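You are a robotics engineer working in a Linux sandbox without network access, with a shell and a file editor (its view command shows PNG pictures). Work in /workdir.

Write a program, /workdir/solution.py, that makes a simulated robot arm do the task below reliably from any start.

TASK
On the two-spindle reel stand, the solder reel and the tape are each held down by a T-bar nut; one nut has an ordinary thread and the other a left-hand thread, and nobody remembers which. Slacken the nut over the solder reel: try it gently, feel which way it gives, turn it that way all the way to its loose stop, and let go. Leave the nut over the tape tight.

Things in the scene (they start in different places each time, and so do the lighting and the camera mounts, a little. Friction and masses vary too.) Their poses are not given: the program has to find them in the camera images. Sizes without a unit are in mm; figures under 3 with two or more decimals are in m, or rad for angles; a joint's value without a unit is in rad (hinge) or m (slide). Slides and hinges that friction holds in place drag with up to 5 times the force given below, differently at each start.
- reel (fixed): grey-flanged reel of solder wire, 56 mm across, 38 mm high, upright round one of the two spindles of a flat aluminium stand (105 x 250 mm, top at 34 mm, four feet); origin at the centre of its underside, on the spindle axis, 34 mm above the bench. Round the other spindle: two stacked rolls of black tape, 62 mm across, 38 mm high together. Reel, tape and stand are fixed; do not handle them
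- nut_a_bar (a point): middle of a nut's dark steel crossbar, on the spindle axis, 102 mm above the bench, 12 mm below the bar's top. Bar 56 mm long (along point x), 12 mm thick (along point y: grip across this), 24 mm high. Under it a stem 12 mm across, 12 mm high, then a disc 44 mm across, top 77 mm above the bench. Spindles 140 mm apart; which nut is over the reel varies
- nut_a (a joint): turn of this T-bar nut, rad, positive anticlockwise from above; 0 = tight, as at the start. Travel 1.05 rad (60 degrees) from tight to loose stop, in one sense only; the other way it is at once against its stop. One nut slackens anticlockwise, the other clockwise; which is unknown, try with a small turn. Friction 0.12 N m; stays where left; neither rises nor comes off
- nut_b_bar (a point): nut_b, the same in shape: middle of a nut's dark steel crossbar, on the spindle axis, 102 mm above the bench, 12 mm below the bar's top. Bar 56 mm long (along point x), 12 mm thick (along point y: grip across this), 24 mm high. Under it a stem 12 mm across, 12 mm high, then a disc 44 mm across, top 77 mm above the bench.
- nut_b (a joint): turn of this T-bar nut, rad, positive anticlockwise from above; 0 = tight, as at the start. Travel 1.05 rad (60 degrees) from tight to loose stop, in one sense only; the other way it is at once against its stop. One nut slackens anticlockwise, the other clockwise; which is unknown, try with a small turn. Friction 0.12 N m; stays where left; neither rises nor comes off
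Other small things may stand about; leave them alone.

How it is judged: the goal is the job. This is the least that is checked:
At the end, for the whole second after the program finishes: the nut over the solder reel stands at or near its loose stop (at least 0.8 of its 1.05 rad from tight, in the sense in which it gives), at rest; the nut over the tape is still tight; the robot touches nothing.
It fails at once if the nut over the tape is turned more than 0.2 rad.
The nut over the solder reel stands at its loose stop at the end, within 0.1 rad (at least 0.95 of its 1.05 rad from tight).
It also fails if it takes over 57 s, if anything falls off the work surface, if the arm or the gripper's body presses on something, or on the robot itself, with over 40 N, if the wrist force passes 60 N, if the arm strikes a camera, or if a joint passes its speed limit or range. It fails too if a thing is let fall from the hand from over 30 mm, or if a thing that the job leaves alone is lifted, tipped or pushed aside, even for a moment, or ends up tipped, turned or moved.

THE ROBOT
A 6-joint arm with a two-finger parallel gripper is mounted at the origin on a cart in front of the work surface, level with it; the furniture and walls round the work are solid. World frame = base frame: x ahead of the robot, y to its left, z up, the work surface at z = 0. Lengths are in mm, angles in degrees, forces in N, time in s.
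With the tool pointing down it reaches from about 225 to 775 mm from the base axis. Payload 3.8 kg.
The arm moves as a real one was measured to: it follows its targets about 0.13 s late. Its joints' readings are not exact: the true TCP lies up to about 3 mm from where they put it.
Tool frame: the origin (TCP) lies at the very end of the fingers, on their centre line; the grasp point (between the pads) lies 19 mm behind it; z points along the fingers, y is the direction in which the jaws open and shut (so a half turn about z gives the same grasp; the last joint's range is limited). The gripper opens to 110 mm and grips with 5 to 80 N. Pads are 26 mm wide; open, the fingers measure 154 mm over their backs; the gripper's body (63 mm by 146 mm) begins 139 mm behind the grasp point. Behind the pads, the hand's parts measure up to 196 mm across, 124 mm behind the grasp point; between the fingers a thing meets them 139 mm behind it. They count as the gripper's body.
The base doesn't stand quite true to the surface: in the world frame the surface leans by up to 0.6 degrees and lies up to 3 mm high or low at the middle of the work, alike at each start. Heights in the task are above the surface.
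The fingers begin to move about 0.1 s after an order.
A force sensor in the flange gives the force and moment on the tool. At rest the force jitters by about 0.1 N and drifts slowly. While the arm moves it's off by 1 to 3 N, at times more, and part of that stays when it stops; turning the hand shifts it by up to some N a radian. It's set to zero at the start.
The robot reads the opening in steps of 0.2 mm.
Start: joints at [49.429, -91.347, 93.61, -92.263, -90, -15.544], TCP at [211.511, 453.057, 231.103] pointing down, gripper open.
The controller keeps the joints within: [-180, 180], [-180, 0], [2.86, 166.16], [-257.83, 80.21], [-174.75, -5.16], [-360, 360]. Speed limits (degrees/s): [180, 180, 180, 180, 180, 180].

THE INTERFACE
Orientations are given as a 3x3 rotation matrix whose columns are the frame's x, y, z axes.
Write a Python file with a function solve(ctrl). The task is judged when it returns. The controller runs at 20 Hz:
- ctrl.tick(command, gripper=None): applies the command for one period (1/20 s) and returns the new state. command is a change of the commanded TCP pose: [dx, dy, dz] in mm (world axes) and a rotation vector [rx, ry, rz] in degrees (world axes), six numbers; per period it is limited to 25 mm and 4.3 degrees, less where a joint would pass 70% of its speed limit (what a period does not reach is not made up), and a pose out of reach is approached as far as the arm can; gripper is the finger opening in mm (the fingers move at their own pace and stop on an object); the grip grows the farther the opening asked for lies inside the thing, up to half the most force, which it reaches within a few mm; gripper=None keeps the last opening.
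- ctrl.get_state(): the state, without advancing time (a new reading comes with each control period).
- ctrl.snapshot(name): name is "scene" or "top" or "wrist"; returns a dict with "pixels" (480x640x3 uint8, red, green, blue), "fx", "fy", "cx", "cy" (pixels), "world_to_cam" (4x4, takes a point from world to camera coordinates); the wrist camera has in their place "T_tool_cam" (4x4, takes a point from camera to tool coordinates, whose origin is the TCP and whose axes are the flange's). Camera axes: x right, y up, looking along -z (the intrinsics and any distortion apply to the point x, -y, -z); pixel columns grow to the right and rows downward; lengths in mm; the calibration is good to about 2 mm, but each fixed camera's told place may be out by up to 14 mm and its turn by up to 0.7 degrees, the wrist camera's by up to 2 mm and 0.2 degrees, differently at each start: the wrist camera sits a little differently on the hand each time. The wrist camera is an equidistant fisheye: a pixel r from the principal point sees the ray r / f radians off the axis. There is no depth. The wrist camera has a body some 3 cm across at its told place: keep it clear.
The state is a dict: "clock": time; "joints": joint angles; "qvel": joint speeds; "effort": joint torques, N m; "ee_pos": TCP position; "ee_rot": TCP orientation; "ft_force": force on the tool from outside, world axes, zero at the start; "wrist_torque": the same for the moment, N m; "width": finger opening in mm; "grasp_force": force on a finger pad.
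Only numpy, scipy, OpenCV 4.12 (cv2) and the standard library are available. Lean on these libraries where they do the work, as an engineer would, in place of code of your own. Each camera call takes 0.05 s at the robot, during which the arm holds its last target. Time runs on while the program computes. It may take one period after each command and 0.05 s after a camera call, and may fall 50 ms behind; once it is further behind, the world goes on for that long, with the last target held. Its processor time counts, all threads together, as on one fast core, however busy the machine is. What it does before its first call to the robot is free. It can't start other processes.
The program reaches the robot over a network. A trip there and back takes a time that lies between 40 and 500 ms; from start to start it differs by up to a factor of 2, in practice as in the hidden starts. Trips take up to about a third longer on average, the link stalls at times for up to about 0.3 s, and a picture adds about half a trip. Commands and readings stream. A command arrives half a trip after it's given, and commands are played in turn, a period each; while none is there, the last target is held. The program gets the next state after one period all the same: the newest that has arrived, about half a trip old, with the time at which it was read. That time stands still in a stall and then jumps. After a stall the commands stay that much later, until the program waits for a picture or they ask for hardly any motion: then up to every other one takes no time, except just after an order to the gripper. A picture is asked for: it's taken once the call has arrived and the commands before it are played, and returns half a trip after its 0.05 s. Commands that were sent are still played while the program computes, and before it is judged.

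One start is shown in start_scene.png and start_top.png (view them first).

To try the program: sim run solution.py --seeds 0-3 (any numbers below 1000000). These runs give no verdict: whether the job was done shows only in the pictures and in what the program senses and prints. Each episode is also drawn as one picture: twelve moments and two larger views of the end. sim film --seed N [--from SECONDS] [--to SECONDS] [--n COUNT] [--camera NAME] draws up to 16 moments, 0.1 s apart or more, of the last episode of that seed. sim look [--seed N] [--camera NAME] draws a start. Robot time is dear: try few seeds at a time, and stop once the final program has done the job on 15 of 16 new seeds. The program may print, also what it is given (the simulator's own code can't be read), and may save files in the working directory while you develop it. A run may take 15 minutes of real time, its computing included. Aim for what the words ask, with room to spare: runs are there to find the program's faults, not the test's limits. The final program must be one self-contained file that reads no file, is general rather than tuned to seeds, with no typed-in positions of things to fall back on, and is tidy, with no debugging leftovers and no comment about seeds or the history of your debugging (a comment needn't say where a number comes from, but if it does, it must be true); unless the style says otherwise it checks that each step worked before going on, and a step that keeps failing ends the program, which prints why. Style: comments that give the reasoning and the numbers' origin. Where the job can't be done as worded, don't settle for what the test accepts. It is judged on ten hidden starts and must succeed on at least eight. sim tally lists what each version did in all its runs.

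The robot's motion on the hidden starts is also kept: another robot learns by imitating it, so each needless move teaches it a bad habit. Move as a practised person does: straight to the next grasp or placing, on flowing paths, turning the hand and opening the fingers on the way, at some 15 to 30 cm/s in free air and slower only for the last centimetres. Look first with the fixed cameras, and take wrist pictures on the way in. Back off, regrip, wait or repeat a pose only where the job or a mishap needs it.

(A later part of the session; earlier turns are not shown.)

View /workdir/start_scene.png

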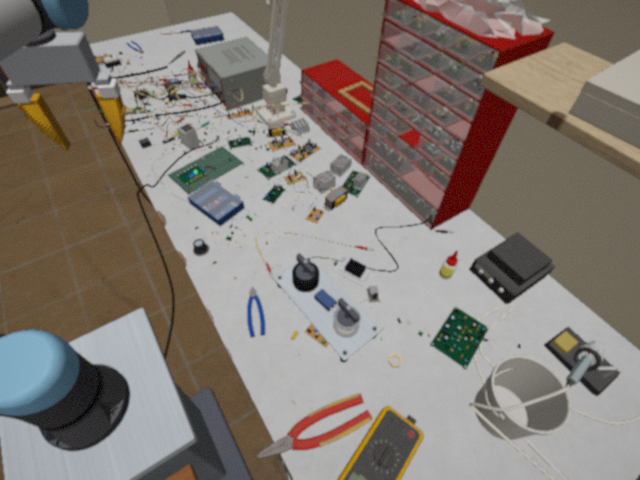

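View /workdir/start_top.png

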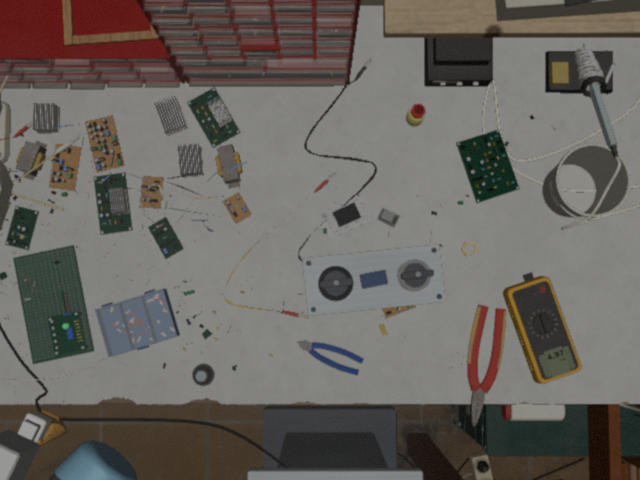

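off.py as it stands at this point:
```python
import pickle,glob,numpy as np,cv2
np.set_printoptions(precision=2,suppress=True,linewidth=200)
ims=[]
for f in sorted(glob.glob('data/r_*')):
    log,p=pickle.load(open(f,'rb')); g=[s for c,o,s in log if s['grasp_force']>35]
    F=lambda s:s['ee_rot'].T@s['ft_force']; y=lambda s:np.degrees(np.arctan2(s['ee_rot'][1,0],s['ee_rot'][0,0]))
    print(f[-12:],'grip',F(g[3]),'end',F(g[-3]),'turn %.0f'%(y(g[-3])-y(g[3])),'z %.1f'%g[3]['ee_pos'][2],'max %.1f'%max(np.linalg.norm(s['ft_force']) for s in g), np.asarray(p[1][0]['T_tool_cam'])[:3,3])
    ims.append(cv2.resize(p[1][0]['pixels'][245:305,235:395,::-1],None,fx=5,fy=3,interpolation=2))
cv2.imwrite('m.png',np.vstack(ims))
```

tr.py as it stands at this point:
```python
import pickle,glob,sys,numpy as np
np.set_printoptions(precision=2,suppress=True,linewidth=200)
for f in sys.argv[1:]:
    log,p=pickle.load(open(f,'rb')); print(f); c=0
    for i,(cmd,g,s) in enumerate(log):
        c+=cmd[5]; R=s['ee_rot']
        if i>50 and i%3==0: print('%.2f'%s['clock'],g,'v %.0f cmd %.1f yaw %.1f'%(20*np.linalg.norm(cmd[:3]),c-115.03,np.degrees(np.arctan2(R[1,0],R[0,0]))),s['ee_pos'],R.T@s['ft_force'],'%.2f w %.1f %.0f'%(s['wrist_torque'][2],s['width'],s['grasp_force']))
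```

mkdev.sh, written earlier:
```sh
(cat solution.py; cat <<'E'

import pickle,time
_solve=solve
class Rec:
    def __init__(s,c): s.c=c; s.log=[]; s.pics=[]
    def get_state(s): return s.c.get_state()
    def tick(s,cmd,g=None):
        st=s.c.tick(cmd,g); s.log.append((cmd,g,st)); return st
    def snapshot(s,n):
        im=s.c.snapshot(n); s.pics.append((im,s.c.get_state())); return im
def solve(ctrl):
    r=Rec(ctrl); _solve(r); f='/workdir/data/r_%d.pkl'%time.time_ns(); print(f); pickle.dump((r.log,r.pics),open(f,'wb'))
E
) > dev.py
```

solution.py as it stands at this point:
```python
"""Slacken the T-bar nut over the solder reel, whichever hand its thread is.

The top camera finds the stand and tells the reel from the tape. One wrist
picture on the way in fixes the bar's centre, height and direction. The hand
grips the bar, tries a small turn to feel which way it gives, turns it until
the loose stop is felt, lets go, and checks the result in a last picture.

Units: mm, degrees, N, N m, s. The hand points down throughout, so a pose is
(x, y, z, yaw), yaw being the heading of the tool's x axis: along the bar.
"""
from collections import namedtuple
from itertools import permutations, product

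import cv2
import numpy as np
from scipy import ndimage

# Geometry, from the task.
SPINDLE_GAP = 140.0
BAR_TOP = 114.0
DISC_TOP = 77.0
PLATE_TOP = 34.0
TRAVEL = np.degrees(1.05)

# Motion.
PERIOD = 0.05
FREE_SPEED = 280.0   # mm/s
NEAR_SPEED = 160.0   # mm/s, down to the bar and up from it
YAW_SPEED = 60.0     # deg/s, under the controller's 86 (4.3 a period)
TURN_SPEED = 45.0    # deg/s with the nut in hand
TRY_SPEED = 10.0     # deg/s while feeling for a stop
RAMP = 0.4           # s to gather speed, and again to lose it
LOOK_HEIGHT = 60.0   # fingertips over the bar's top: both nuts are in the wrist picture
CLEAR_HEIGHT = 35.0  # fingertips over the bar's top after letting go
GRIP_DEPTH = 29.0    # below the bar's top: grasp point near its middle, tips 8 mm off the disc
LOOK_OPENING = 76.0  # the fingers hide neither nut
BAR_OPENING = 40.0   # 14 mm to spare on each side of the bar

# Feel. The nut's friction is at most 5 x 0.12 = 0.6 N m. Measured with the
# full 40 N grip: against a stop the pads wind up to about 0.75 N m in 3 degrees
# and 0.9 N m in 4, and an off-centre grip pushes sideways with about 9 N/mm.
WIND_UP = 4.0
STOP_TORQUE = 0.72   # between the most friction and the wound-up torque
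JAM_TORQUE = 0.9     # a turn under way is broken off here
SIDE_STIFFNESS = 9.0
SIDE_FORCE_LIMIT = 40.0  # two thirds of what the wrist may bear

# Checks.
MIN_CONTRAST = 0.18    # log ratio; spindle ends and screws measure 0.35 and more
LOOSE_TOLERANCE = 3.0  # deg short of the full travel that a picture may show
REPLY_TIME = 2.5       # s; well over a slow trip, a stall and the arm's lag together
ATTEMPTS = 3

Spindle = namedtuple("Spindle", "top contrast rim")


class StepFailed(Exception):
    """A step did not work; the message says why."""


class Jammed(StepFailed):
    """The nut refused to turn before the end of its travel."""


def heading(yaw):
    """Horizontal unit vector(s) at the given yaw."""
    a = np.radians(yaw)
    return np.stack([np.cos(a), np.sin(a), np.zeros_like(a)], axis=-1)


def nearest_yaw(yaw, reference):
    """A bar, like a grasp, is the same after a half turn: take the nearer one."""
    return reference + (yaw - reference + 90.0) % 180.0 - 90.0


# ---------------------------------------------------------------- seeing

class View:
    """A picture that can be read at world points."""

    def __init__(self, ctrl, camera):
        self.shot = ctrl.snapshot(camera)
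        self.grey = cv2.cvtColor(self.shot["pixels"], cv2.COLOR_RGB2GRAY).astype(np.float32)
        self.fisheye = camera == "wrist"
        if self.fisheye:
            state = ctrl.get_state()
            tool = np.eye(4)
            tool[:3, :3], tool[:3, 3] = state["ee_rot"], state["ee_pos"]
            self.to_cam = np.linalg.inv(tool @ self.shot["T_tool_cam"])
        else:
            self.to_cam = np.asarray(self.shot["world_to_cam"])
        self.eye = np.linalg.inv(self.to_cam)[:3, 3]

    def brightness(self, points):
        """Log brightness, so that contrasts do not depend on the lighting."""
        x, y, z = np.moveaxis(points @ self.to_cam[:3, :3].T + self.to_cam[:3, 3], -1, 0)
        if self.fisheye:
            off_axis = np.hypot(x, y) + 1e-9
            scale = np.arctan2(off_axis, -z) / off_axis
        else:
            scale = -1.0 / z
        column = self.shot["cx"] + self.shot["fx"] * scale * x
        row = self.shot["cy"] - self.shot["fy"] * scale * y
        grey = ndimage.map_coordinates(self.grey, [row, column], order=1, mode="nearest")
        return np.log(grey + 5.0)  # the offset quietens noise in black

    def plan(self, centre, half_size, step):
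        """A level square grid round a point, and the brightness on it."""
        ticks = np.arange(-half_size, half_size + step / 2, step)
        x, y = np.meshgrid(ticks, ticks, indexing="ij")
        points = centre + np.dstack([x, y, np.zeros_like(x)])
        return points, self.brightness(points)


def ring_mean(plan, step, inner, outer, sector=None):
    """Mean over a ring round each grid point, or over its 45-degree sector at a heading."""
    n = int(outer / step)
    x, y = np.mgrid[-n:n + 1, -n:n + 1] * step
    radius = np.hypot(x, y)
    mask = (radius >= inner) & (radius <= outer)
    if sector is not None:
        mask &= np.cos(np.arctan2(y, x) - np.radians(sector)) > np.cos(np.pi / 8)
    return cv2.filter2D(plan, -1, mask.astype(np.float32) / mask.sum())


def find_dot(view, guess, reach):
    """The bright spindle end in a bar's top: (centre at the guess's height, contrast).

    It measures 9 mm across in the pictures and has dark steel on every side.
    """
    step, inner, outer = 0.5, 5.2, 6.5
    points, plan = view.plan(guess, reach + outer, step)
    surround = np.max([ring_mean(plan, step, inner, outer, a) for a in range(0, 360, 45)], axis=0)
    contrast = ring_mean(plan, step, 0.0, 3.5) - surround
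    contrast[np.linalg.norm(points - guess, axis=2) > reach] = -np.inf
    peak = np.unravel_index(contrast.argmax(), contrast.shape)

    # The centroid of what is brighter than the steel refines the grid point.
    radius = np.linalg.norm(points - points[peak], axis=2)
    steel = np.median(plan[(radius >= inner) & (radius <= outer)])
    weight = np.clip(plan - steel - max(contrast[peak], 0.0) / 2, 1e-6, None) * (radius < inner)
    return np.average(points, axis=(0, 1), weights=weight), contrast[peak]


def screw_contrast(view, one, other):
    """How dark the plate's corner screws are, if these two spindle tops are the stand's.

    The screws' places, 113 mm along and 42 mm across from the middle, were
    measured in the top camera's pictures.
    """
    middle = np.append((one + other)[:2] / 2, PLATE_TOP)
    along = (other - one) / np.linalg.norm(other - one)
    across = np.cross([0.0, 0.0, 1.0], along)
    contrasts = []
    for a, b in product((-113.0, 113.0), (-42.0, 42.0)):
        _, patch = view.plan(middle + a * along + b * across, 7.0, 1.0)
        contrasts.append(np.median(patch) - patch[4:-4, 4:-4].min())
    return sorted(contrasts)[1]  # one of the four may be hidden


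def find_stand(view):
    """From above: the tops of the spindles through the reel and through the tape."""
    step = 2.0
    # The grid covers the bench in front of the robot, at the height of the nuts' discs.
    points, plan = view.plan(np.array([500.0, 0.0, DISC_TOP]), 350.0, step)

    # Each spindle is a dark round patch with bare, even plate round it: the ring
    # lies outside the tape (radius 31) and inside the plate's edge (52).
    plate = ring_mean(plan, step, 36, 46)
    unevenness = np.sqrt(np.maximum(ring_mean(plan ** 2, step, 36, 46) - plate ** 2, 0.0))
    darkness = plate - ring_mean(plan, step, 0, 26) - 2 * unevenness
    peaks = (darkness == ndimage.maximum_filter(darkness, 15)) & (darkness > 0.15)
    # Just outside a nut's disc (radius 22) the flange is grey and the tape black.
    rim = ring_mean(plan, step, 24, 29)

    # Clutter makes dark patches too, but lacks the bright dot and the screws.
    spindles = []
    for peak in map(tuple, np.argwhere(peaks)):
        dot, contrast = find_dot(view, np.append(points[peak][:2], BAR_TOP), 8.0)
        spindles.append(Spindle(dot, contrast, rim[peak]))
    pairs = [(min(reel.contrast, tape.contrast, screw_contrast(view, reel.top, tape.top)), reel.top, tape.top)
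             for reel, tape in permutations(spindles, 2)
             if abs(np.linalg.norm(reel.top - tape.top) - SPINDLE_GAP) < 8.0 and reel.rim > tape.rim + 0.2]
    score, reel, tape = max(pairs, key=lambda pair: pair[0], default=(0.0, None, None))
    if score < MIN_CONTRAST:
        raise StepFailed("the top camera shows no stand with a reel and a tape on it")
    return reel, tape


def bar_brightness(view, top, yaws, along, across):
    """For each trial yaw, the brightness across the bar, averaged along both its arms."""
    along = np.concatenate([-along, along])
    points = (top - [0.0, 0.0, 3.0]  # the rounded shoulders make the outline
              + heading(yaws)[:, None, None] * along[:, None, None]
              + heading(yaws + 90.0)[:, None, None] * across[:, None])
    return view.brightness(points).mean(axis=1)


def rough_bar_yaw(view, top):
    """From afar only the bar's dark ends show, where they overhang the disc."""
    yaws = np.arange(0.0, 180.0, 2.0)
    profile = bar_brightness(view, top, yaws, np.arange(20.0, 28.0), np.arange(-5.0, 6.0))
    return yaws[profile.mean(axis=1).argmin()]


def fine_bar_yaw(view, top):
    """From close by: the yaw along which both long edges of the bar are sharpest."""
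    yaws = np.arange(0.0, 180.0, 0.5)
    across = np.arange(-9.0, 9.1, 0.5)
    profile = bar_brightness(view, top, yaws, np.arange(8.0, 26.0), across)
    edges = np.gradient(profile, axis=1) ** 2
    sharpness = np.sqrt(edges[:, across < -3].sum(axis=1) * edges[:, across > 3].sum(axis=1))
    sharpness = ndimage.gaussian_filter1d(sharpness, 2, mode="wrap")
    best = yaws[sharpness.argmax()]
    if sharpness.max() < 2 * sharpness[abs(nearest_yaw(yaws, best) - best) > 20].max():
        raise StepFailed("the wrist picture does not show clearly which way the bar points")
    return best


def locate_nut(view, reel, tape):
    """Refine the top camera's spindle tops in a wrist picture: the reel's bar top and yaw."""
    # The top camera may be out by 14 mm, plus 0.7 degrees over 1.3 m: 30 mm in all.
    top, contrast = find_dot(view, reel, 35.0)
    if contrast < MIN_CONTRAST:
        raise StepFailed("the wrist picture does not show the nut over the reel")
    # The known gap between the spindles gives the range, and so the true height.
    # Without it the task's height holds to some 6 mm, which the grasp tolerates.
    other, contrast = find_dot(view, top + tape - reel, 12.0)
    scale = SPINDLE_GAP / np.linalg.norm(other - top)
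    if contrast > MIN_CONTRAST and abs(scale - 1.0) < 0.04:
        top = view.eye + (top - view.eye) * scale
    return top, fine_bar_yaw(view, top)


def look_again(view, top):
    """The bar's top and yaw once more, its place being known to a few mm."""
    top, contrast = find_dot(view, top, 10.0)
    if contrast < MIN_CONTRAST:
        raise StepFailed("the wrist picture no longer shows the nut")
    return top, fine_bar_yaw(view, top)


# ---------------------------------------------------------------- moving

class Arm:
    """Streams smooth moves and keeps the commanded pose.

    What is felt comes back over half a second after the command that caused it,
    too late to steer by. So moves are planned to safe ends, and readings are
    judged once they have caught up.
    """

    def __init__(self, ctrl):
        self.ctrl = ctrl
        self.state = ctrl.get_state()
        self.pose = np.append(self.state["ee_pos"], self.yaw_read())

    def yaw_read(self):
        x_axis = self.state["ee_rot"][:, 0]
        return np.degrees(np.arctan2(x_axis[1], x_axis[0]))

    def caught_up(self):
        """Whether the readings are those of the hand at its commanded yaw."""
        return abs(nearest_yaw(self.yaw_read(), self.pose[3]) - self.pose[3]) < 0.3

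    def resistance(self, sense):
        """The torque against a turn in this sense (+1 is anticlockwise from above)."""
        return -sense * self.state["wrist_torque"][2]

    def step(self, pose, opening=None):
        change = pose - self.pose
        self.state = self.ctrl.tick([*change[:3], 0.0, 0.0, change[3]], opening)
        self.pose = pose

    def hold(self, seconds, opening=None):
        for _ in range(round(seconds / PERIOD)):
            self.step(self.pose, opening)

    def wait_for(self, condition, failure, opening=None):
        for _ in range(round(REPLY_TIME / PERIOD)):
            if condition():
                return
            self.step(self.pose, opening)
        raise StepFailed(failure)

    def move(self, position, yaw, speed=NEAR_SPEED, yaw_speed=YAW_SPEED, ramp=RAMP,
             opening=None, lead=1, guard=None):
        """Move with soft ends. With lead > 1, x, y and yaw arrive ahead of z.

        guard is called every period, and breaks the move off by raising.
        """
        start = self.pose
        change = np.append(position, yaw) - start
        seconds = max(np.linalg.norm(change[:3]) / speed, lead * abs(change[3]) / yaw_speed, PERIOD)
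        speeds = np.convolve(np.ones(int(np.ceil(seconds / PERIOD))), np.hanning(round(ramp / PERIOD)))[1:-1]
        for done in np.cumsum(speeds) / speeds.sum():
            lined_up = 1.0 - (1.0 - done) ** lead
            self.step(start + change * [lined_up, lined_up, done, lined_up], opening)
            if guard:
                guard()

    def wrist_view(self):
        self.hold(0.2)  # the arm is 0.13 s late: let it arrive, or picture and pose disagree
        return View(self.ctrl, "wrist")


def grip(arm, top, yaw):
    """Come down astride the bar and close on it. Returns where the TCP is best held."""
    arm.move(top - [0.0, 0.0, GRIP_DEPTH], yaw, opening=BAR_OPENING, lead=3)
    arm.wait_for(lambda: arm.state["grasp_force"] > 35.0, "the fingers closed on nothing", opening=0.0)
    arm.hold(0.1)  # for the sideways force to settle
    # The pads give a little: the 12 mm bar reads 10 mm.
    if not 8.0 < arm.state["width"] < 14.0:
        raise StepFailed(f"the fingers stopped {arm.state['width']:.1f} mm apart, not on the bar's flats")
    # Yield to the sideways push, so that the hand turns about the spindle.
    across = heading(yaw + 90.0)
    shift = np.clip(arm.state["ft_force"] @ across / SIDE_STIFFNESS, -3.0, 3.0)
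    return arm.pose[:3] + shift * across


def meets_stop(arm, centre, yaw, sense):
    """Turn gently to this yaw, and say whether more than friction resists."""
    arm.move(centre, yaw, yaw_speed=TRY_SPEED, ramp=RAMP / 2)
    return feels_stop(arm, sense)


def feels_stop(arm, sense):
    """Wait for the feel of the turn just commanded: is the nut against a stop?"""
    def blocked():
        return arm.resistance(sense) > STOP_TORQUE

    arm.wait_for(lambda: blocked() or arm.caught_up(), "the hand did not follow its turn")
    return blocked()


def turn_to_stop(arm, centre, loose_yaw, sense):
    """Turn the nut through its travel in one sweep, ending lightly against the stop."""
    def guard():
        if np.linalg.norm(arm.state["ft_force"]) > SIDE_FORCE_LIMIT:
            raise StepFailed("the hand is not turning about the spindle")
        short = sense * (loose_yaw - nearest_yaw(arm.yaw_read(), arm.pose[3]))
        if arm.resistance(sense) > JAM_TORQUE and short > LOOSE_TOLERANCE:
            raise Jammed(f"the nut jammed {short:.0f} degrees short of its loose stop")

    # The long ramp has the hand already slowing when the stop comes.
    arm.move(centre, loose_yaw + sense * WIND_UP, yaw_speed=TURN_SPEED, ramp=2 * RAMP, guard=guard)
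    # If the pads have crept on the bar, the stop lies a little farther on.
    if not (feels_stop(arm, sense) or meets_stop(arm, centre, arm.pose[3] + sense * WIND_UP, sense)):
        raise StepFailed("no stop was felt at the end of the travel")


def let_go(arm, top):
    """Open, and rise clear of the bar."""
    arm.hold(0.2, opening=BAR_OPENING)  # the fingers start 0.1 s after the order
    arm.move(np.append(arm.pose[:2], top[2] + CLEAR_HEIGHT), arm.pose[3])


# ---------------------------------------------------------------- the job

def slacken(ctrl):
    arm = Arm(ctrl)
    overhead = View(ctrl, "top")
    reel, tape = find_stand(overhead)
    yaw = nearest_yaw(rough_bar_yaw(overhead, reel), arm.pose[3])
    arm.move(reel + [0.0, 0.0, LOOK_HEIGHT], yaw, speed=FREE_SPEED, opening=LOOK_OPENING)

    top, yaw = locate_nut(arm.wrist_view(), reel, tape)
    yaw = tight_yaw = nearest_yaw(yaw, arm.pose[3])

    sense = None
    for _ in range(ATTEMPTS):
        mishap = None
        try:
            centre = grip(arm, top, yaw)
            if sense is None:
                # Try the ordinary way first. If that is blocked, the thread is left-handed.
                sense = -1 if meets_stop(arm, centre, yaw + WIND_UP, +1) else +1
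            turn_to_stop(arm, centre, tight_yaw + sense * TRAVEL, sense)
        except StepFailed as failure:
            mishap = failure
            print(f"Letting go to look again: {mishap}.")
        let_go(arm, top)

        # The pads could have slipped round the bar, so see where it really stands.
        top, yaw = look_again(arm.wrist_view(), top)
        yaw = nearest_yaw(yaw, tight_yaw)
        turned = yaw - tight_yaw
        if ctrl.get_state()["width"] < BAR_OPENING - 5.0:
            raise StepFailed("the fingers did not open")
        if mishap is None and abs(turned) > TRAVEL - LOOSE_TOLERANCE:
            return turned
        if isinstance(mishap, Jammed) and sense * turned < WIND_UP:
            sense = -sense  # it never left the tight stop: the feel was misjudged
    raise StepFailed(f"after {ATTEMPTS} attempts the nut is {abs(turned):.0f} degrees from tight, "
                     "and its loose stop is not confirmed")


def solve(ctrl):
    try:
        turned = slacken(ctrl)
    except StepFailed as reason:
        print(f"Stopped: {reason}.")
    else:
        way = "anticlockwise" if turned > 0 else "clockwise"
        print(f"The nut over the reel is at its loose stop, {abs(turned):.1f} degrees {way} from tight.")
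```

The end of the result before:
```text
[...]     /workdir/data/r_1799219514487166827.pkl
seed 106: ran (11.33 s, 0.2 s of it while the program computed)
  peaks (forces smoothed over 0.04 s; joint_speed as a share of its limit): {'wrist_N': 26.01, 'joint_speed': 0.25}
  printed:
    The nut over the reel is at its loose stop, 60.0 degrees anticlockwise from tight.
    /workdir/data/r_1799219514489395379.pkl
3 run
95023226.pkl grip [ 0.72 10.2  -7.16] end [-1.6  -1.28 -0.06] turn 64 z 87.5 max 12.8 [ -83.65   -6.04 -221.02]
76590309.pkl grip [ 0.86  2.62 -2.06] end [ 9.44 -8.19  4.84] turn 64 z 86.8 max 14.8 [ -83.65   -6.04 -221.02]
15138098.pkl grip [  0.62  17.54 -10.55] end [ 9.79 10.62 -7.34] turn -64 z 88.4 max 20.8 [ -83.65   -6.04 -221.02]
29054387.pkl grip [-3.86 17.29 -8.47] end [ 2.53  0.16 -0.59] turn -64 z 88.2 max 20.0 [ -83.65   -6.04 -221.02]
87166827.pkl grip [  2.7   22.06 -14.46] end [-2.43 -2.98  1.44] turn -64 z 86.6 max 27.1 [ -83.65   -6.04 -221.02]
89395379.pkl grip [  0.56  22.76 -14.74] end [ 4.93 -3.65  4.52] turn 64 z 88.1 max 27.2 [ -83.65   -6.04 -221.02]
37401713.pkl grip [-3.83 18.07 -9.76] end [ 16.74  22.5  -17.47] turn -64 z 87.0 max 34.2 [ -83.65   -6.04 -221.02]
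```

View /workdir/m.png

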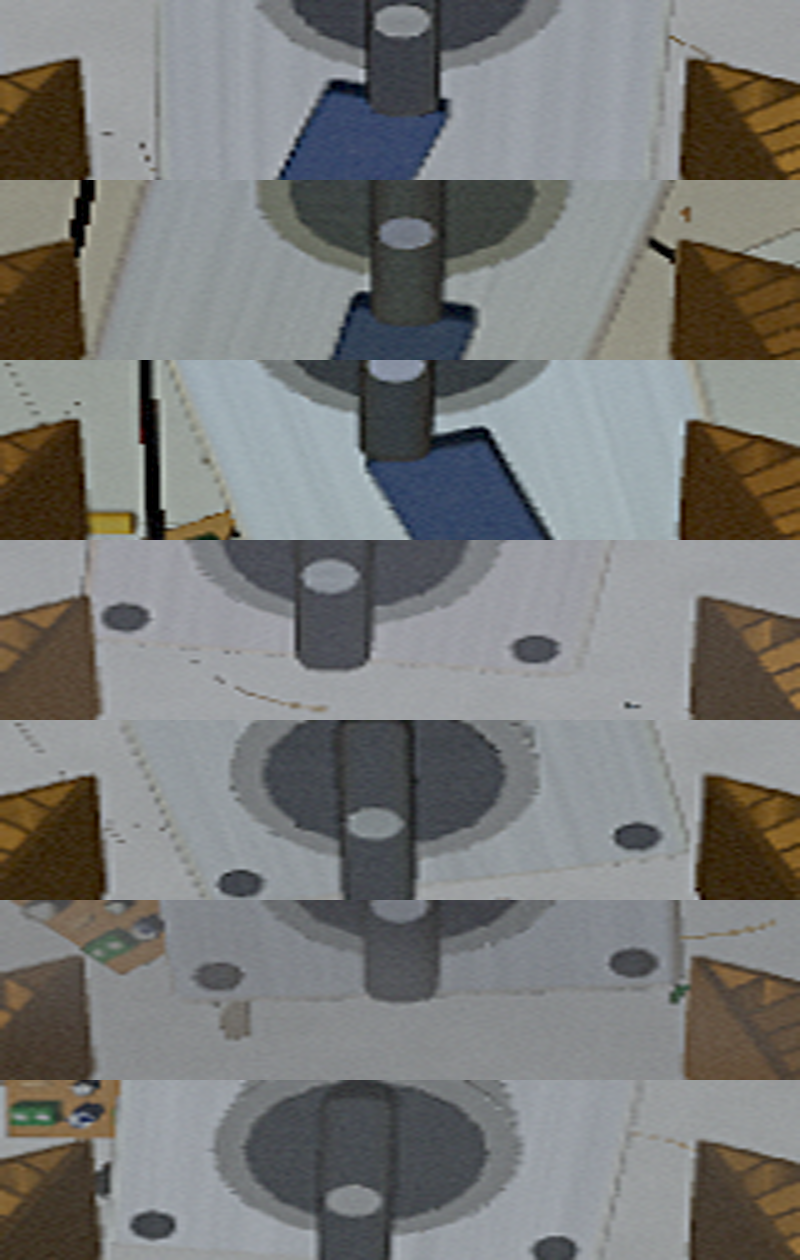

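```bash
cd /workdir; python3 - <<'E'
s=open('solution.py').read()
def rep(a,b):
    global s
    assert s.count(a)==1,a
    s=s.replace(a,b)
rep("# and 0.9 N m in 4, and an off-centre grip pushes sideways with about 9 N/mm.","# and 0.9 N m in 4.")
rep("SIDE_STIFFNESS = 9.0\n","YIELD_RATE = 0.3     # share of a sideways deflection given in to, each period\n")
rep("""self.yaw_read())

    def yaw_read""","""self.yaw_read())
        self.yielding = False

    def yaw_read""")
rep("""        change = pose - self.pose
        self.state""","""        if self.yielding:
            # Vision leaves the hand up to 3 mm off the spindle, at a measured 9 N/mm.
            # The arm gives under that push, and the target follows it. Following a
            # position, unlike a force, cannot overshoot however late the reading is.
            xy = self.pose[:2] + YIELD_RATE * (self.state["ee_pos"][:2] - self.pose[:2])
            pose = np.append(xy, pose[2:])
        change = pose - self.pose
        self.state""")
rep("""    def wrist_view""","""    def turn(self, yaw, speed, ramp, guard=None):
        self.move(self.pose[:3], yaw, yaw_speed=speed, ramp=ramp, guard=guard)

    def wrist_view""")
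rep(' Returns where the TCP is best held."""','"""')
rep("    arm.hold(0.1)  # for the sideways force to settle\n","    arm.yielding = True\n    arm.hold(0.1)  # for the width to settle\n")
rep(s[s.index("    # Yield to the sideways push"):s.index("\n\ndef meets_stop")],"")
rep("arm.move(centre, yaw, yaw_speed=TRY_SPEED, ramp=RAMP / 2)","arm.turn(yaw, TRY_SPEED, RAMP / 2)")
rep("arm.move(centre, loose_yaw + sense * WIND_UP, yaw_speed=TURN_SPEED, ramp=2 * RAMP, guard=guard)","arm.turn(loose_yaw + sense * WIND_UP, TURN_SPEED, 2 * RAMP, guard)")
s=s.replace("(arm, centre, ","(arm, ")
rep("centre = grip(","grip(")
rep("    arm.hold(0.2, opening=BAR","    arm.yielding = False\n    arm.hold(0.2, opening=BAR")
open('solution.py','w').write(s)
E
rm data/r_*; sh mkdev.sh; sim run dev.py --seeds 103,106 | grep -v drawn; python3 off.py; python3 tr.py $(ls data/r_* | tail -1)
```

```text
seed 103: ran (12.61 s, 0.21 s of it while the program computed)
  peaks (forces smoothed over 0.04 s; joint_speed as a share of its limit): {'wrist_N': 21.68, 'joint_speed': 0.33}
  printed:
    The nut over the reel is at its loose stop, 60.5 degrees clockwise from tight.
    /workdir/data/r_1799219565444266895.pkl
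seed 106: ran (11.33 s, 0.2 s of it while the program computed)
  peaks (forces smoothed over 0.04 s; joint_speed as a share of its limit): {'wrist_N': 26.0, 'joint_speed': 0.25}
  printed:
    The nut over the reel is at its loose stop, 60.5 degrees anticlockwise from tight.
    /workdir/data/r_1799219564792327309.pkl
2 run
92327309.pkl grip [  0.56  22.76 -14.74] end [0.86 0.27 1.18] turn 64 z 88.1 max 27.2 [ -83.65   -6.04 -221.02]
44266895.pkl grip [-3.83 18.07 -9.76] end [ 4.48  7.74 -4.06] turn -64 z 87.0 max 22.3 [ -83.65   -6.04 -221.02]
data/r_1799219565444266895.pkl
3.13 None v 0 cmd -70.0 yaw -79.8 [453.47  35.35 186.52] [-1.68  0.4   0.82] -0.04 w 75.9 0
4.07 40.0 v 10 cmd -70.0 yaw -70.0 [520.18 -80.99 173.99] [-1.37 -0.86  0.33] -0.04 w 75.9 0
4.11 40.0 v 136 cmd -70.7 yaw -70.0 [520.19 -81.   174.  ] [-1.38 -0.52  0.23] -0.02 w 75.9 0
4.32 40.0 v 155 cmd -71.5 yaw -70.0 [520.18 -81.   173.99] [-1.25 -0.75  0.33] -0.03 w 75.9 0
4.41 40.0 v 146 cmd -71.9 yaw -70.0 [520.18 -81.   173.99] [-1.35 -0.82  0.22] -0.03 w 75.9 0
4.65 40.0 v 137 cmd -72.0 yaw -70.2 [520.55 -83.22 171.31] [-2.18 -0.51 -0.95] -0.03 w 49.5 0
4.80 40.0 v 33 cmd -72.0 yaw -70.9 [521.57 -92.27 156.98] [-0.76  0.3  -1.01] -0.04 w 40.4 0
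4.97 0.0 v 0 cmd -72.0 yaw -71.7 [ 522.36 -101.33  132.46] [0.83 0.27 0.26] 0.00 w 39.9 0
5.09 0.0 v 0 cmd -72.0 yaw -71.9 [ 522.62 -104.11  115.6 ] [ 0.02  0.08 -0.29] -0.02 w 39.9 0
5.23 0.0 v 0 cmd -72.0 yaw -72.0 [ 522.54 -105.09   97.01] [-1.46 -0.25  0.87] -0.03 w 39.9 0
5.39 0.0 v 0 cmd -72.0 yaw -72.0 [ 522.48 -105.2    88.16] [-1.35  0.84  0.33] -0.05 w 39.9 0
5.53 0.0 v 0 cmd -72.0 yaw -72.0 [ 520.94 -105.89   86.9 ] [ -4.51  18.12 -11.42] -0.02 w 10.0 40
5.61 None v 5 cmd -71.8 yaw -72.0 [ 520.98 -105.87   86.96] [-3.83 18.07 -9.76] 0.01 w 10.0 40
5.83 None v 2 cmd -70.3 yaw -72.0 [ 520.99 -105.87   86.97] [-3.61 18.23 -9.39] 0.00 w 10.0 40
5.97 None v 1 cmd -68.8 yaw -72.0 [ 520.99 -105.87   86.97] [-3.64 18.09 -9.79] -0.00 w 10.0 40
6.12 None v 0 cmd -68.0 yaw -72.0 [ 520.98 -105.87   86.97] [-3.73 18.11 -9.8 ] 0.00 w 10.0 40
6.24 None v 1 cmd -68.0 yaw -72.0 [ 520.82 -105.92   86.99] [-2.79 12.87 -6.53] -0.01 w 10.0 40
6.46 None v 1 cmd -68.0 yaw -70.6 [ 520.64 -105.93   87.04] [-3.66  5.8  -3.98] -0.49 w 10.0 40
6.55 None v 1 cmd -68.0 yaw -69.8 [ 520.61 -105.95   87.05] [-2.64  5.49 -3.  ] -0.63 w 10.2 40
6.69 None v 0 cmd -68.0 yaw -68.5 [ 520.6  -105.98   87.06] [-2.36  5.25 -2.47] -0.88 w 10.6 41
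6.92 None v 0 cmd -68.6 yaw -68.1 [ 520.56 -105.98   87.07] [-2.62  3.21 -1.57] -0.93 w 10.6 41
7.07 None v 0 cmd -71.0 yaw -68.1 [ 520.52 -105.98   87.07] [-2.1   1.93 -0.97] -0.92 w 10.6 41
7.13 None v 0 cmd -75.9 yaw -68.1 [ 520.52 -105.99   87.08] [-2.17  1.45 -0.79] -0.93 w 10.6 41
7.33 None v 0 cmd -82.3 yaw -68.2 [ 520.5  -105.99   87.08] [-1.86  0.88 -0.18] -0.89 w 10.6 41
7.53 None v 0 cmd -88.9 yaw -69.4 [ 520.49 -106.     87.09] [-1.72  0.44 -0.71] -0.58 w 10.4 40
7.59 None v 0 cmd -95.5 yaw -70.5 [ 520.48 -105.99   87.08] [-0.88  0.69 -0.15] -0.30 w 10.2 40
7.75 None v 0 cmd -102.1 yaw -75.0 [ 520.47 -106.01   87.12] [-0.12  1.32 -0.82] 0.61 w 10.2 40
7.97 None v 1 cmd -108.7 yaw -84.3 [ 520.13 -106.1    87.09] [ 0.16  5.14 -3.56] 0.63 w 10.4 41
8.12 None v 2 cmd -115.3 yaw -90.5 [ 519.89 -106.13   87.08] [ 0.94  8.72 -4.89] 0.62 w 10.4 41
8.24 None v 1 cmd -121.9 yaw -96.0 [ 519.68 -106.14   87.06] [ 1.54 10.56 -6.67] 0.61 w 10.4 41
8.36 None v 1 cmd -128.2 yaw -101.1 [ 519.48 -106.12   87.05] [ 3.14 13.44 -8.22] 0.64 w 10.4 41
8.57 None v 2 cmd -133.2 yaw -110.2 [ 519.1  -106.06   87.02] [  4.11  15.44 -10.06] 0.64 w 10.4 41
8.71 None v 2 cmd -135.6 yaw -116.5 [ 518.82 -105.96   87.01] [  5.51  15.75 -10.82] 0.64 w 10.4 41
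8.81 None v 1 cmd -136.2 yaw -120.9 [ 518.63 -105.9    87.  ] [  5.55  15.98 -10.51] 0.63 w 10.4 40
8.93 None v 1 cmd -136.2 yaw -126.2 [ 518.42 -105.78   86.99] [  8.26  15.89 -11.93] 0.68 w 10.4 40
9.18 None v 3 cmd -136.2 yaw -133.8 [ 518.08 -105.58   86.98] [  7.69  14.18 -10.49] 0.64 w 10.4 40
9.32 40.0 v 0 cmd -136.2 yaw -135.6 [ 517.97 -105.52   86.99] [ 7.23 12.14 -8.29] 0.84 w 10.6 41
9.47 40.0 v 0 cmd -136.2 yaw -136.0 [ 517.91 -105.51   87.  ] [ 6.16 10.94 -6.88] 0.89 w 10.6 41
9.62 None v 80 cmd -136.2 yaw -136.1 [ 517.85 -105.49   87.01] [ 5.18  8.86 -4.85] 0.90 w 10.6 41
9.76 None v 160 cmd -136.2 yaw -136.1 [ 517.77 -105.44   87.03] [ 4.26  6.15 -3.49] 0.91 w 10.6 41
9.89 None v 151 cmd -136.2 yaw -136.2 [ 518.24 -105.66   87.13] [1.21 0.29 0.56] 0.04 w 36.4 0
10.05 None v 37 cmd -136.2 yaw -136.2 [ 518.12 -105.61   88.05] [ 0.98 -0.42  1.23] 0.03 w 39.9 0
10.19 None v 0 cmd -136.2 yaw -136.2 [ 518.02 -105.57   98.14] [1.22 0.56 1.16] 0.02 w 39.9 0
```

```bash
cd /workdir; sed -i 's/leaves the hand up to 3 mm off/leaves the hand a few mm off/' solution.py; sim run solution.py --seeds 200-207 | grep -v -e drawn -e printed; sed -n '1,62p;232,420p' solution.py
```

```text
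seed 200: ran (11.08 s, 0.25 s of it while the program computed)
  peaks (forces smoothed over 0.04 s; joint_speed as a share of its limit): {'wrist_N': 11.51, 'joint_speed': 0.25}
    The nut over the reel is at its loose stop, 60.0 degrees clockwise from tight.
seed 201: ran (11.81 s, 0.17 s of it while the program computed)
  peaks (forces smoothed over 0.04 s; joint_speed as a share of its limit): {'wrist_N': 14.8, 'joint_speed': 0.27}
    The nut over the reel is at its loose stop, 60.0 degrees clockwise from tight.
seed 202: ran (11.27 s, 0.23 s of it while the program computed)
  peaks (forces smoothed over 0.04 s; joint_speed as a share of its limit): {'wrist_N': 15.51, 'joint_speed': 0.31}
    The nut over the reel is at its loose stop, 60.0 degrees clockwise from tight.
seed 203: ran (11.76 s, 0.17 s of it while the program computed)
  peaks (forces smoothed over 0.04 s; joint_speed as a share of its limit): {'wrist_N': 12.39, 'joint_speed': 0.25}
    The nut over the reel is at its loose stop, 60.0 degrees clockwise from tight.
seed 204: ran (10.54 s, 0.23 s of it while the program computed)
  peaks (forces smoothed over 0.04 s; joint_speed as a share of its limit): {'wrist_N': 19.53, 'joint_speed': 0.25}
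    The nut over the reel is at its loose stop, 60.0 degrees anticlockwise from tight.
seed 205: ran (10.95 s, 0.12 s of it while the program computed)
  peaks (forces smoothed over 0.04 s; joint_speed as a share of its limit): {'wrist_N': 13.89, 'joint_speed': 0.26}
    The nut over the reel is at its loose stop, 60.5 degrees clockwise from tight.
seed 206: ran (11.97 s, 0.15 s of it while the program computed)
  peaks (forces smoothed over 0.04 s; joint_speed as a share of its limit): {'wrist_N': 13.77, 'joint_speed': 0.24}
    The nut over the reel is at its loose stop, 60.0 degrees clockwise from tight.
seed 207: ran (11.01 s, 0.22 s of it while the program computed)
  peaks (forces smoothed over 0.04 s; joint_speed as a share of its limit): {'wrist_N': 4.22, 'joint_speed': 0.3}
    The nut over the reel is at its loose stop, 60.5 degrees clockwise from tight.
8 run
"""Slacken the T-bar nut over the solder reel, whichever hand its thread is.

The top camera finds the stand and tells the reel from the tape. One wrist
picture on the way in fixes the bar's centre, height and direction. The hand
grips the bar, tries a small turn to feel which way it gives, turns it until
the loose stop is felt, lets go, and checks the result in a last picture.

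Units: mm, degrees, N, N m, s. The hand points down throughout, so a pose is
(x, y, z, yaw), yaw being the heading of the tool's x axis: along the bar.
"""
from collections import namedtuple
from itertools import permutations, product

import cv2
import numpy as np
from scipy import ndimage

# Geometry, from the task.
SPINDLE_GAP = 140.0
BAR_TOP = 114.0
DISC_TOP = 77.0
PLATE_TOP = 34.0
TRAVEL = np.degrees(1.05)

# Motion.
PERIOD = 0.05
FREE_SPEED = 280.0   # mm/s
NEAR_SPEED = 160.0   # mm/s, down to the bar and up from it
YAW_SPEED = 60.0     # deg/s, under the controller's 86 (4.3 a period)
TURN_SPEED = 45.0    # deg/s with the nut in hand
TRY_SPEED = 10.0     # deg/s while feeling for a stop
RAMP = 0.4           # s to gather speed, and again to lose it
LOOK_HEIGHT = 60.0   # fingertips over the bar's top: both nuts are in the wrist picture
CLEAR_HEIGHT = 35.0  # fingertips over the bar's top after letting go
GRIP_DEPTH = 29.0    # below the bar's top: grasp point near its middle, tips 8 mm off the disc
LOOK_OPENING = 76.0  # the fingers hide neither nut
BAR_OPENING = 40.0   # 14 mm to spare on each side of the bar

# Feel. The nut's friction is at most 5 x 0.12 = 0.6 N m. Measured with the
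# full 40 N grip: against a stop the pads wind up to about 0.75 N m in 3 degrees
# and 0.9 N m in 4.
WIND_UP = 4.0
STOP_TORQUE = 0.72   # between the most friction and the wound-up torque
JAM_TORQUE = 0.9     # a turn under way is broken off here
YIELD_RATE = 0.3     # share of a sideways deflection given in to, each period
SIDE_FORCE_LIMIT = 40.0  # two thirds of what the wrist may bear

# Checks.
MIN_CONTRAST = 0.18    # log ratio; spindle ends and screws measure 0.35 and more
LOOSE_TOLERANCE = 3.0  # deg short of the full travel that a picture may show
REPLY_TIME = 2.5       # s; well over a slow trip, a stall and the arm's lag together
ATTEMPTS = 3

Spindle = namedtuple("Spindle", "top contrast rim")


class StepFailed(Exception):
    """A step did not work; the message says why."""


class Jammed(StepFailed):
    """The nut refused to turn before the end of its travel."""
    return top, fine_bar_yaw(view, top)


def look_again(view, top):
    """The bar's top and yaw once more, its place being known to a few mm."""
    top, contrast = find_dot(view, top, 10.0)
    if contrast < MIN_CONTRAST:
        raise StepFailed("the wrist picture no longer shows the nut")
    return top, fine_bar_yaw(view, top)


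# ---------------------------------------------------------------- moving

class Arm:
    """Streams smooth moves and keeps the commanded pose.

    What is felt comes back over half a second after the command that caused it,
    too late to steer by. So moves are planned to safe ends, and readings are
    judged once they have caught up.
    """

    def __init__(self, ctrl):
        self.ctrl = ctrl
        self.state = ctrl.get_state()
        self.pose = np.append(self.state["ee_pos"], self.yaw_read())
        self.yielding = False

    def yaw_read(self):
        x_axis = self.state["ee_rot"][:, 0]
        return np.degrees(np.arctan2(x_axis[1], x_axis[0]))

    def caught_up(self):
        """Whether the readings are those of the hand at its commanded yaw."""
        return abs(nearest_yaw(self.yaw_read(), self.pose[3]) - self.pose[3]) < 0.3

    def resistance(self, sense):
        """The torque against a turn in this sense (+1 is anticlockwise from above)."""
        return -sense * self.state["wrist_torque"][2]

    def step(self, pose, opening=None):
        if self.yielding:
            # Vision leaves the hand a few mm off the spindle, at a measured 9 N/mm.
            # The arm gives under that push, and the target follows it. Following a
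            # position, unlike a force, cannot overshoot however late the reading is.
            xy = self.pose[:2] + YIELD_RATE * (self.state["ee_pos"][:2] - self.pose[:2])
            pose = np.append(xy, pose[2:])
        change = pose - self.pose
        self.state = self.ctrl.tick([*change[:3], 0.0, 0.0, change[3]], opening)
        self.pose = pose

    def hold(self, seconds, opening=None):
        for _ in range(round(seconds / PERIOD)):
            self.step(self.pose, opening)

    def wait_for(self, condition, failure, opening=None):
        for _ in range(round(REPLY_TIME / PERIOD)):
            if condition():
                return
            self.step(self.pose, opening)
        raise StepFailed(failure)

    def move(self, position, yaw, speed=NEAR_SPEED, yaw_speed=YAW_SPEED, ramp=RAMP,
             opening=None, lead=1, guard=None):
        """Move with soft ends. With lead > 1, x, y and yaw arrive ahead of z.

        guard is called every period, and breaks the move off by raising.
        """
        start = self.pose
        change = np.append(position, yaw) - start
        seconds = max(np.linalg.norm(change[:3]) / speed, lead * abs(change[3]) / yaw_speed, PERIOD)
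        speeds = np.convolve(np.ones(int(np.ceil(seconds / PERIOD))), np.hanning(round(ramp / PERIOD)))[1:-1]
        for done in np.cumsum(speeds) / speeds.sum():
            lined_up = 1.0 - (1.0 - done) ** lead
            self.step(start + change * [lined_up, lined_up, done, lined_up], opening)
            if guard:
                guard()

    def turn(self, yaw, speed, ramp, guard=None):
        self.move(self.pose[:3], yaw, yaw_speed=speed, ramp=ramp, guard=guard)

    def wrist_view(self):
        self.hold(0.2)  # the arm is 0.13 s late: let it arrive, or picture and pose disagree
        return View(self.ctrl, "wrist")


def grip(arm, top, yaw):
    """Come down astride the bar and close on it."""
    arm.move(top - [0.0, 0.0, GRIP_DEPTH], yaw, opening=BAR_OPENING, lead=3)
    arm.wait_for(lambda: arm.state["grasp_force"] > 35.0, "the fingers closed on nothing", opening=0.0)
    arm.yielding = True
    arm.hold(0.1)  # for the width to settle
    # The pads give a little: the 12 mm bar reads 10 mm.
    if not 8.0 < arm.state["width"] < 14.0:
        raise StepFailed(f"the fingers stopped {arm.state['width']:.1f} mm apart, not on the bar's flats")


def meets_stop(arm, yaw, sense):
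    """Turn gently to this yaw, and say whether more than friction resists."""
    arm.turn(yaw, TRY_SPEED, RAMP / 2)
    return feels_stop(arm, sense)


def feels_stop(arm, sense):
    """Wait for the feel of the turn just commanded: is the nut against a stop?"""
    def blocked():
        return arm.resistance(sense) > STOP_TORQUE

    arm.wait_for(lambda: blocked() or arm.caught_up(), "the hand did not follow its turn")
    return blocked()


def turn_to_stop(arm, loose_yaw, sense):
    """Turn the nut through its travel in one sweep, ending lightly against the stop."""
    def guard():
        if np.linalg.norm(arm.state["ft_force"]) > SIDE_FORCE_LIMIT:
            raise StepFailed("the hand is not turning about the spindle")
        short = sense * (loose_yaw - nearest_yaw(arm.yaw_read(), arm.pose[3]))
        if arm.resistance(sense) > JAM_TORQUE and short > LOOSE_TOLERANCE:
            raise Jammed(f"the nut jammed {short:.0f} degrees short of its loose stop")

    # The long ramp has the hand already slowing when the stop comes.
    arm.turn(loose_yaw + sense * WIND_UP, TURN_SPEED, 2 * RAMP, guard)
    # If the pads have crept on the bar, the stop lies a little farther on.
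    if not (feels_stop(arm, sense) or meets_stop(arm, arm.pose[3] + sense * WIND_UP, sense)):
        raise StepFailed("no stop was felt at the end of the travel")


def let_go(arm, top):
    """Open, and rise clear of the bar."""
    arm.yielding = False
    arm.hold(0.2, opening=BAR_OPENING)  # the fingers start 0.1 s after the order
    arm.move(np.append(arm.pose[:2], top[2] + CLEAR_HEIGHT), arm.pose[3])


# ---------------------------------------------------------------- the job

def slacken(ctrl):
    arm = Arm(ctrl)
    overhead = View(ctrl, "top")
    reel, tape = find_stand(overhead)
    yaw = nearest_yaw(rough_bar_yaw(overhead, reel), arm.pose[3])
    arm.move(reel + [0.0, 0.0, LOOK_HEIGHT], yaw, speed=FREE_SPEED, opening=LOOK_OPENING)

    top, yaw = locate_nut(arm.wrist_view(), reel, tape)
    yaw = tight_yaw = nearest_yaw(yaw, arm.pose[3])

    sense = None
    for _ in range(ATTEMPTS):
        mishap = None
        try:
            grip(arm, top, yaw)
            if sense is None:
                # Try the ordinary way first. If that is blocked, the thread is left-handed.
                sense = -1 if meets_stop(arm, yaw + WIND_UP, +1) else +1
            turn_to_stop(arm, tight_yaw + sense * TRAVEL, sense)
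        except StepFailed as failure:
            mishap = failure
            print(f"Letting go to look again: {mishap}.")
        let_go(arm, top)

        # The pads could have slipped round the bar, so see where it really stands.
        top, yaw = look_again(arm.wrist_view(), top)
        yaw = nearest_yaw(yaw, tight_yaw)
        turned = yaw - tight_yaw
        if ctrl.get_state()["width"] < BAR_OPENING - 5.0:
            raise StepFailed("the fingers did not open")
        if mishap is None and abs(turned) > TRAVEL - LOOSE_TOLERANCE:
            return turned
        if isinstance(mishap, Jammed) and sense * turned < WIND_UP:
            sense = -sense  # it never left the tight stop: the feel was misjudged
    raise StepFailed(f"after {ATTEMPTS} attempts the nut is {abs(turned):.0f} degrees from tight, "
                     "and its loose stop is not confirmed")


def solve(ctrl):
    try:
        turned = slacken(ctrl)
    except StepFailed as reason:
        print(f"Stopped: {reason}.")
    else:
        way = "anticlockwise" if turned > 0 else "clockwise"
        print(f"The nut over the reel is at its loose stop, {abs(turned):.1f} degrees {way} from tight.")
```

```bash
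cd /workdir; sim run solution.py --seeds 208-215 | grep -v -e printed -e drawn; sim tally solution.py; python3 - <<'E'
import cv2,glob,numpy as np
fs=[sorted(glob.glob(f'pics/film_*_{s}.png'))[-1] for s in range(200,216)]
a=[cv2.resize(cv2.imread(f)[755:1005,150:450],None,fx=1.5,fy=1.5) for f in fs]
cv2.imwrite('m.png',np.vstack([np.hstack(a[i:i+4]) for i in range(0,16,4)]))
E
```

View /workdir/m.png

```text
seed 208: ran (11.01 s, 0.17 s of it while the program computed)
  peaks (forces smoothed over 0.04 s; joint_speed as a share of its limit): {'wrist_N': 24.76, 'joint_speed': 0.28}
    The nut over the reel is at its loose stop, 60.0 degrees clockwise from tight.
seed 209: ran (12.15 s, 0.2 s of it while the program computed)
  peaks (forces smoothed over 0.04 s; joint_speed as a share of its limit): {'wrist_N': 23.88, 'joint_speed': 0.25}
    The nut over the reel is at its loose stop, 60.0 degrees anticlockwise from tight.
seed 210: ran (11.87 s, 0.19 s of it while the program computed)
  peaks (forces smoothed over 0.04 s; joint_speed as a share of its limit): {'wrist_N': 37.85, 'joint_speed': 0.25}
    The nut over the reel is at its loose stop, 60.0 degrees anticlockwise from tight.
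seed 211: ran (11.37 s, 0.24 s of it while the program computed)
  peaks (forces smoothed over 0.04 s; joint_speed as a share of its limit): {'wrist_N': 22.31, 'joint_speed': 0.27}
    The nut over the reel is at its loose stop, 60.0 degrees anticlockwise from tight.
seed 212: ran (11.68 s, 0.05 s of it while the program computed)
  peaks (forces smoothed over 0.04 s; joint_speed as a share of its limit): {'wrist_N': 21.73, 'joint_speed': 0.33}
    The nut over the reel is at its loose stop, 60.5 degrees clockwise from tight.
seed 213: ran (11.22 s, 0.09 s of it while the program computed)
  peaks (forces smoothed over 0.04 s; joint_speed as a share of its limit): {'wrist_N': 16.83, 'joint_speed': 0.3}
    The nut over the reel is at its loose stop, 61.0 degrees clockwise from tight.
seed 214: ran (11.12 s, 0.17 s of it while the program computed)
  peaks (forces smoothed over 0.04 s; joint_speed as a share of its limit): {'wrist_N': 19.45, 'joint_speed': 0.34}
    The nut over the reel is at its loose stop, 60.5 degrees anticlockwise from tight.
seed 215: ran (11.03 s, 0.13 s of it while the program computed)
  peaks (forces smoothed over 0.04 s; joint_speed as a share of its limit): {'wrist_N': 10.63, 'joint_speed': 0.32}
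    The nut over the reel is at its loose stop, 60.0 degrees anticlockwise from tight.
8 run
version 1, probe.py: 1 runs, on seeds 0; peak wrist force 0 N, highest fall 0 mm, largest shift of a thing to be left alone 0 mm
version 2, probe2.py: 3 runs, on seeds 1,3,6; peak wrist force 2 N, highest fall 0 mm, largest shift of a thing to be left alone 0 mm
version 3, probe3.py: 2 runs, on seeds 1,3; peak wrist force 17 N, highest fall 0 mm, largest shift of a thing to be left alone 0 mm
version 4, dev.py: 4 runs, on seeds 7-10; peak wrist force 22 N, highest fall 0 mm, largest shift of a thing to be left alone 0 mm
version 5, fault.py: 2 runs, on seeds 8,10; peak wrist force 23 N, highest fall 0 mm, largest shift of a thing to be left alone 0 mm
version 6, solution.py: 8 runs, on seeds 100-107; peak wrist force 34 N, highest fall 0 mm, largest shift of a thing to be left alone 0 mm
version 7, dev.py: 3 runs, on seeds 103,105-106; peak wrist force 34 N, highest fall 0 mm, largest shift of a thing to be left alone 0 mm
version 8, dev.py: 2 runs, on seeds 103,106; peak wrist force 26 N, highest fall 0 mm, largest shift of a thing to be left alone 0 mm
version 9, solution.py as it stands: 16 runs, on seeds 200-215; peak wrist force 38 N, highest fall 0 mm, largest shift of a thing to be left alone 0 mm
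```

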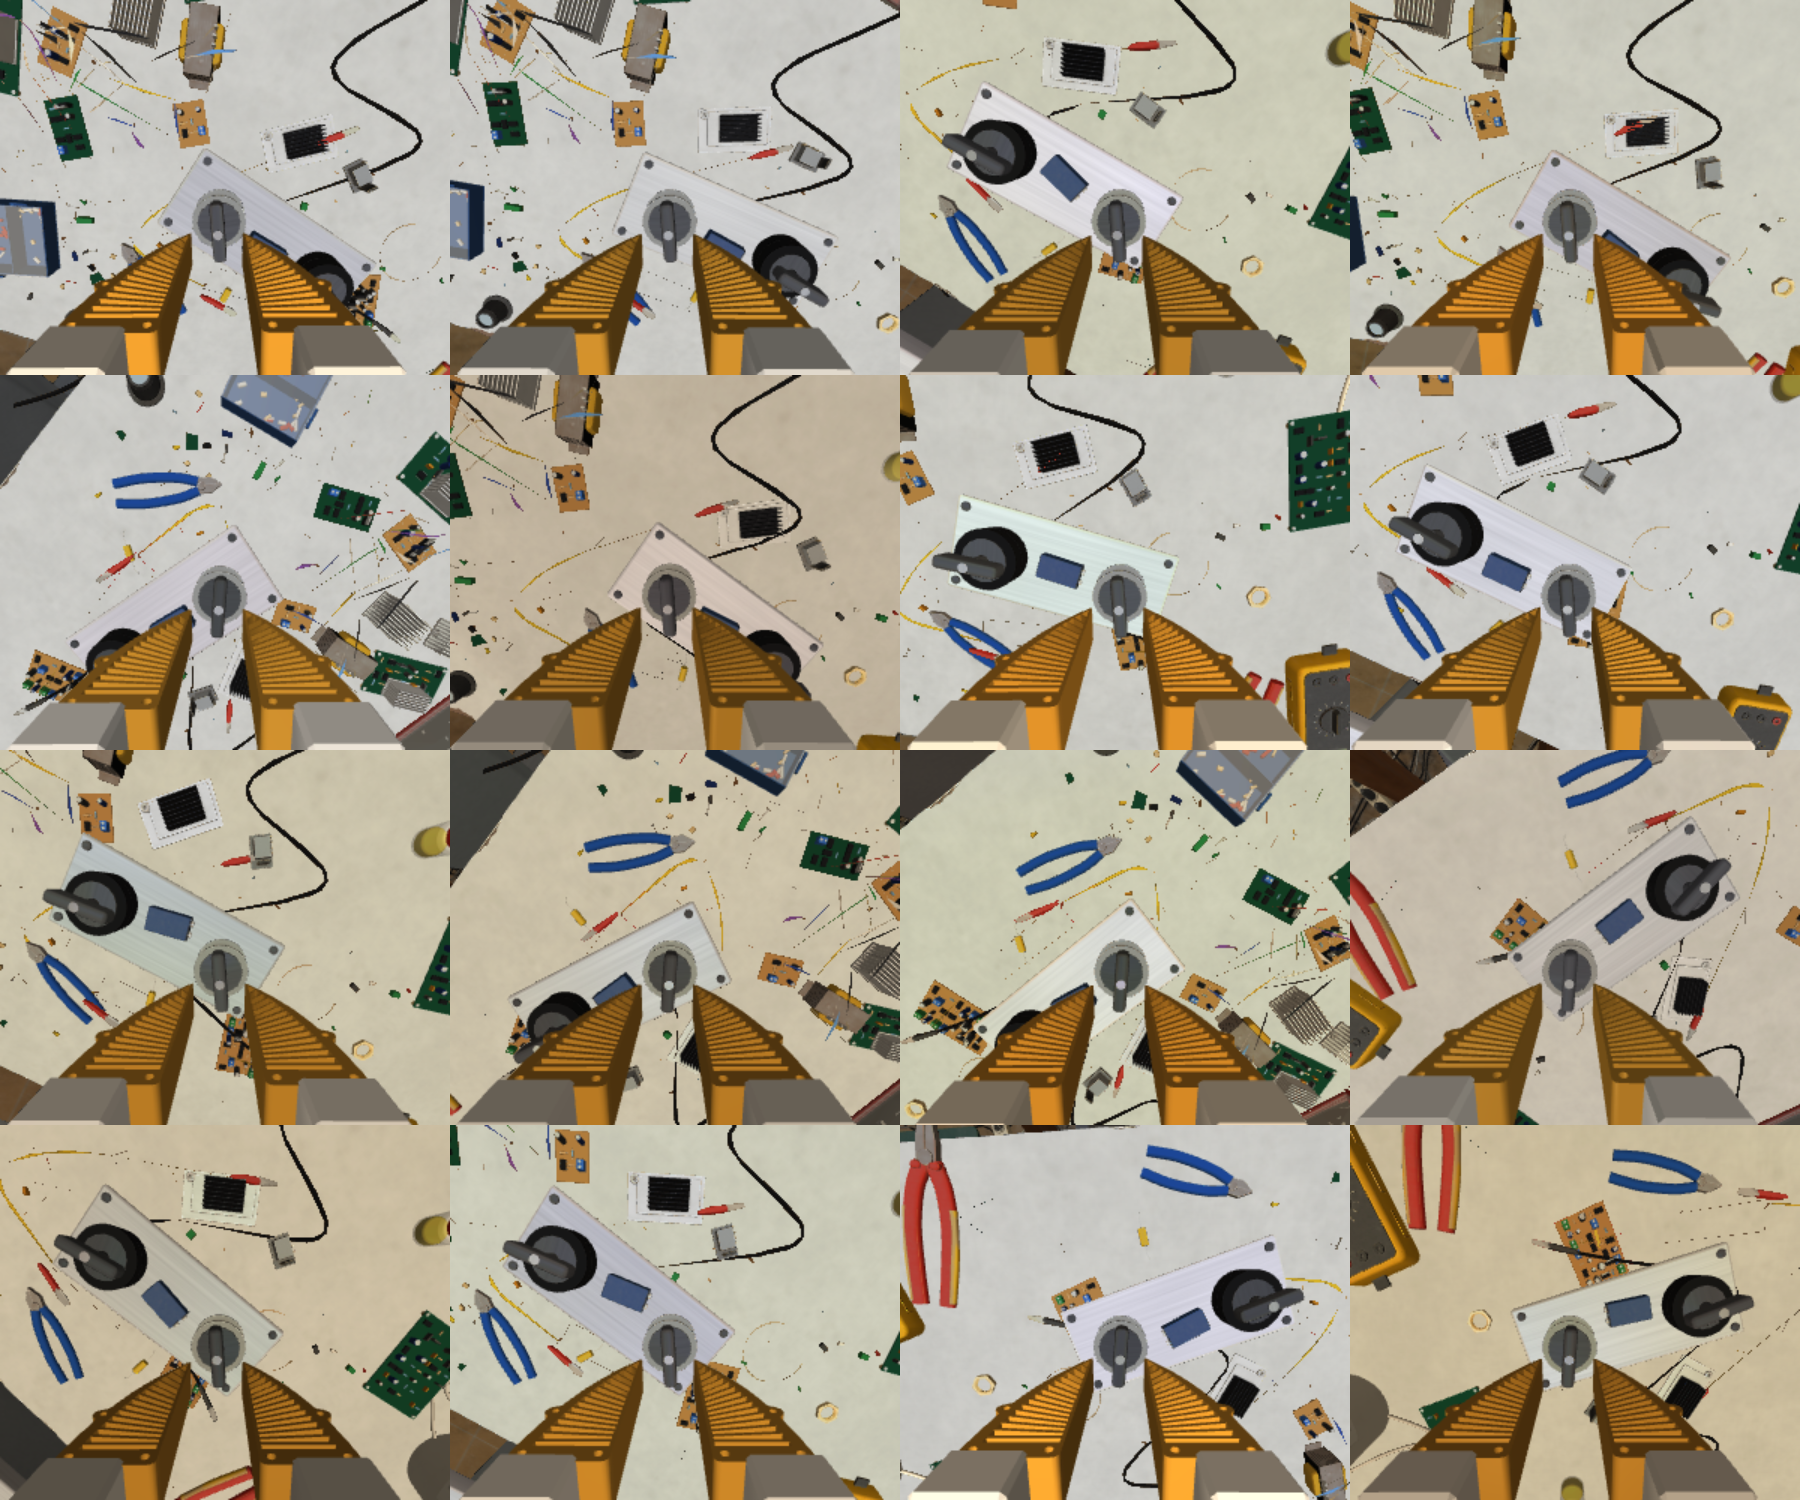

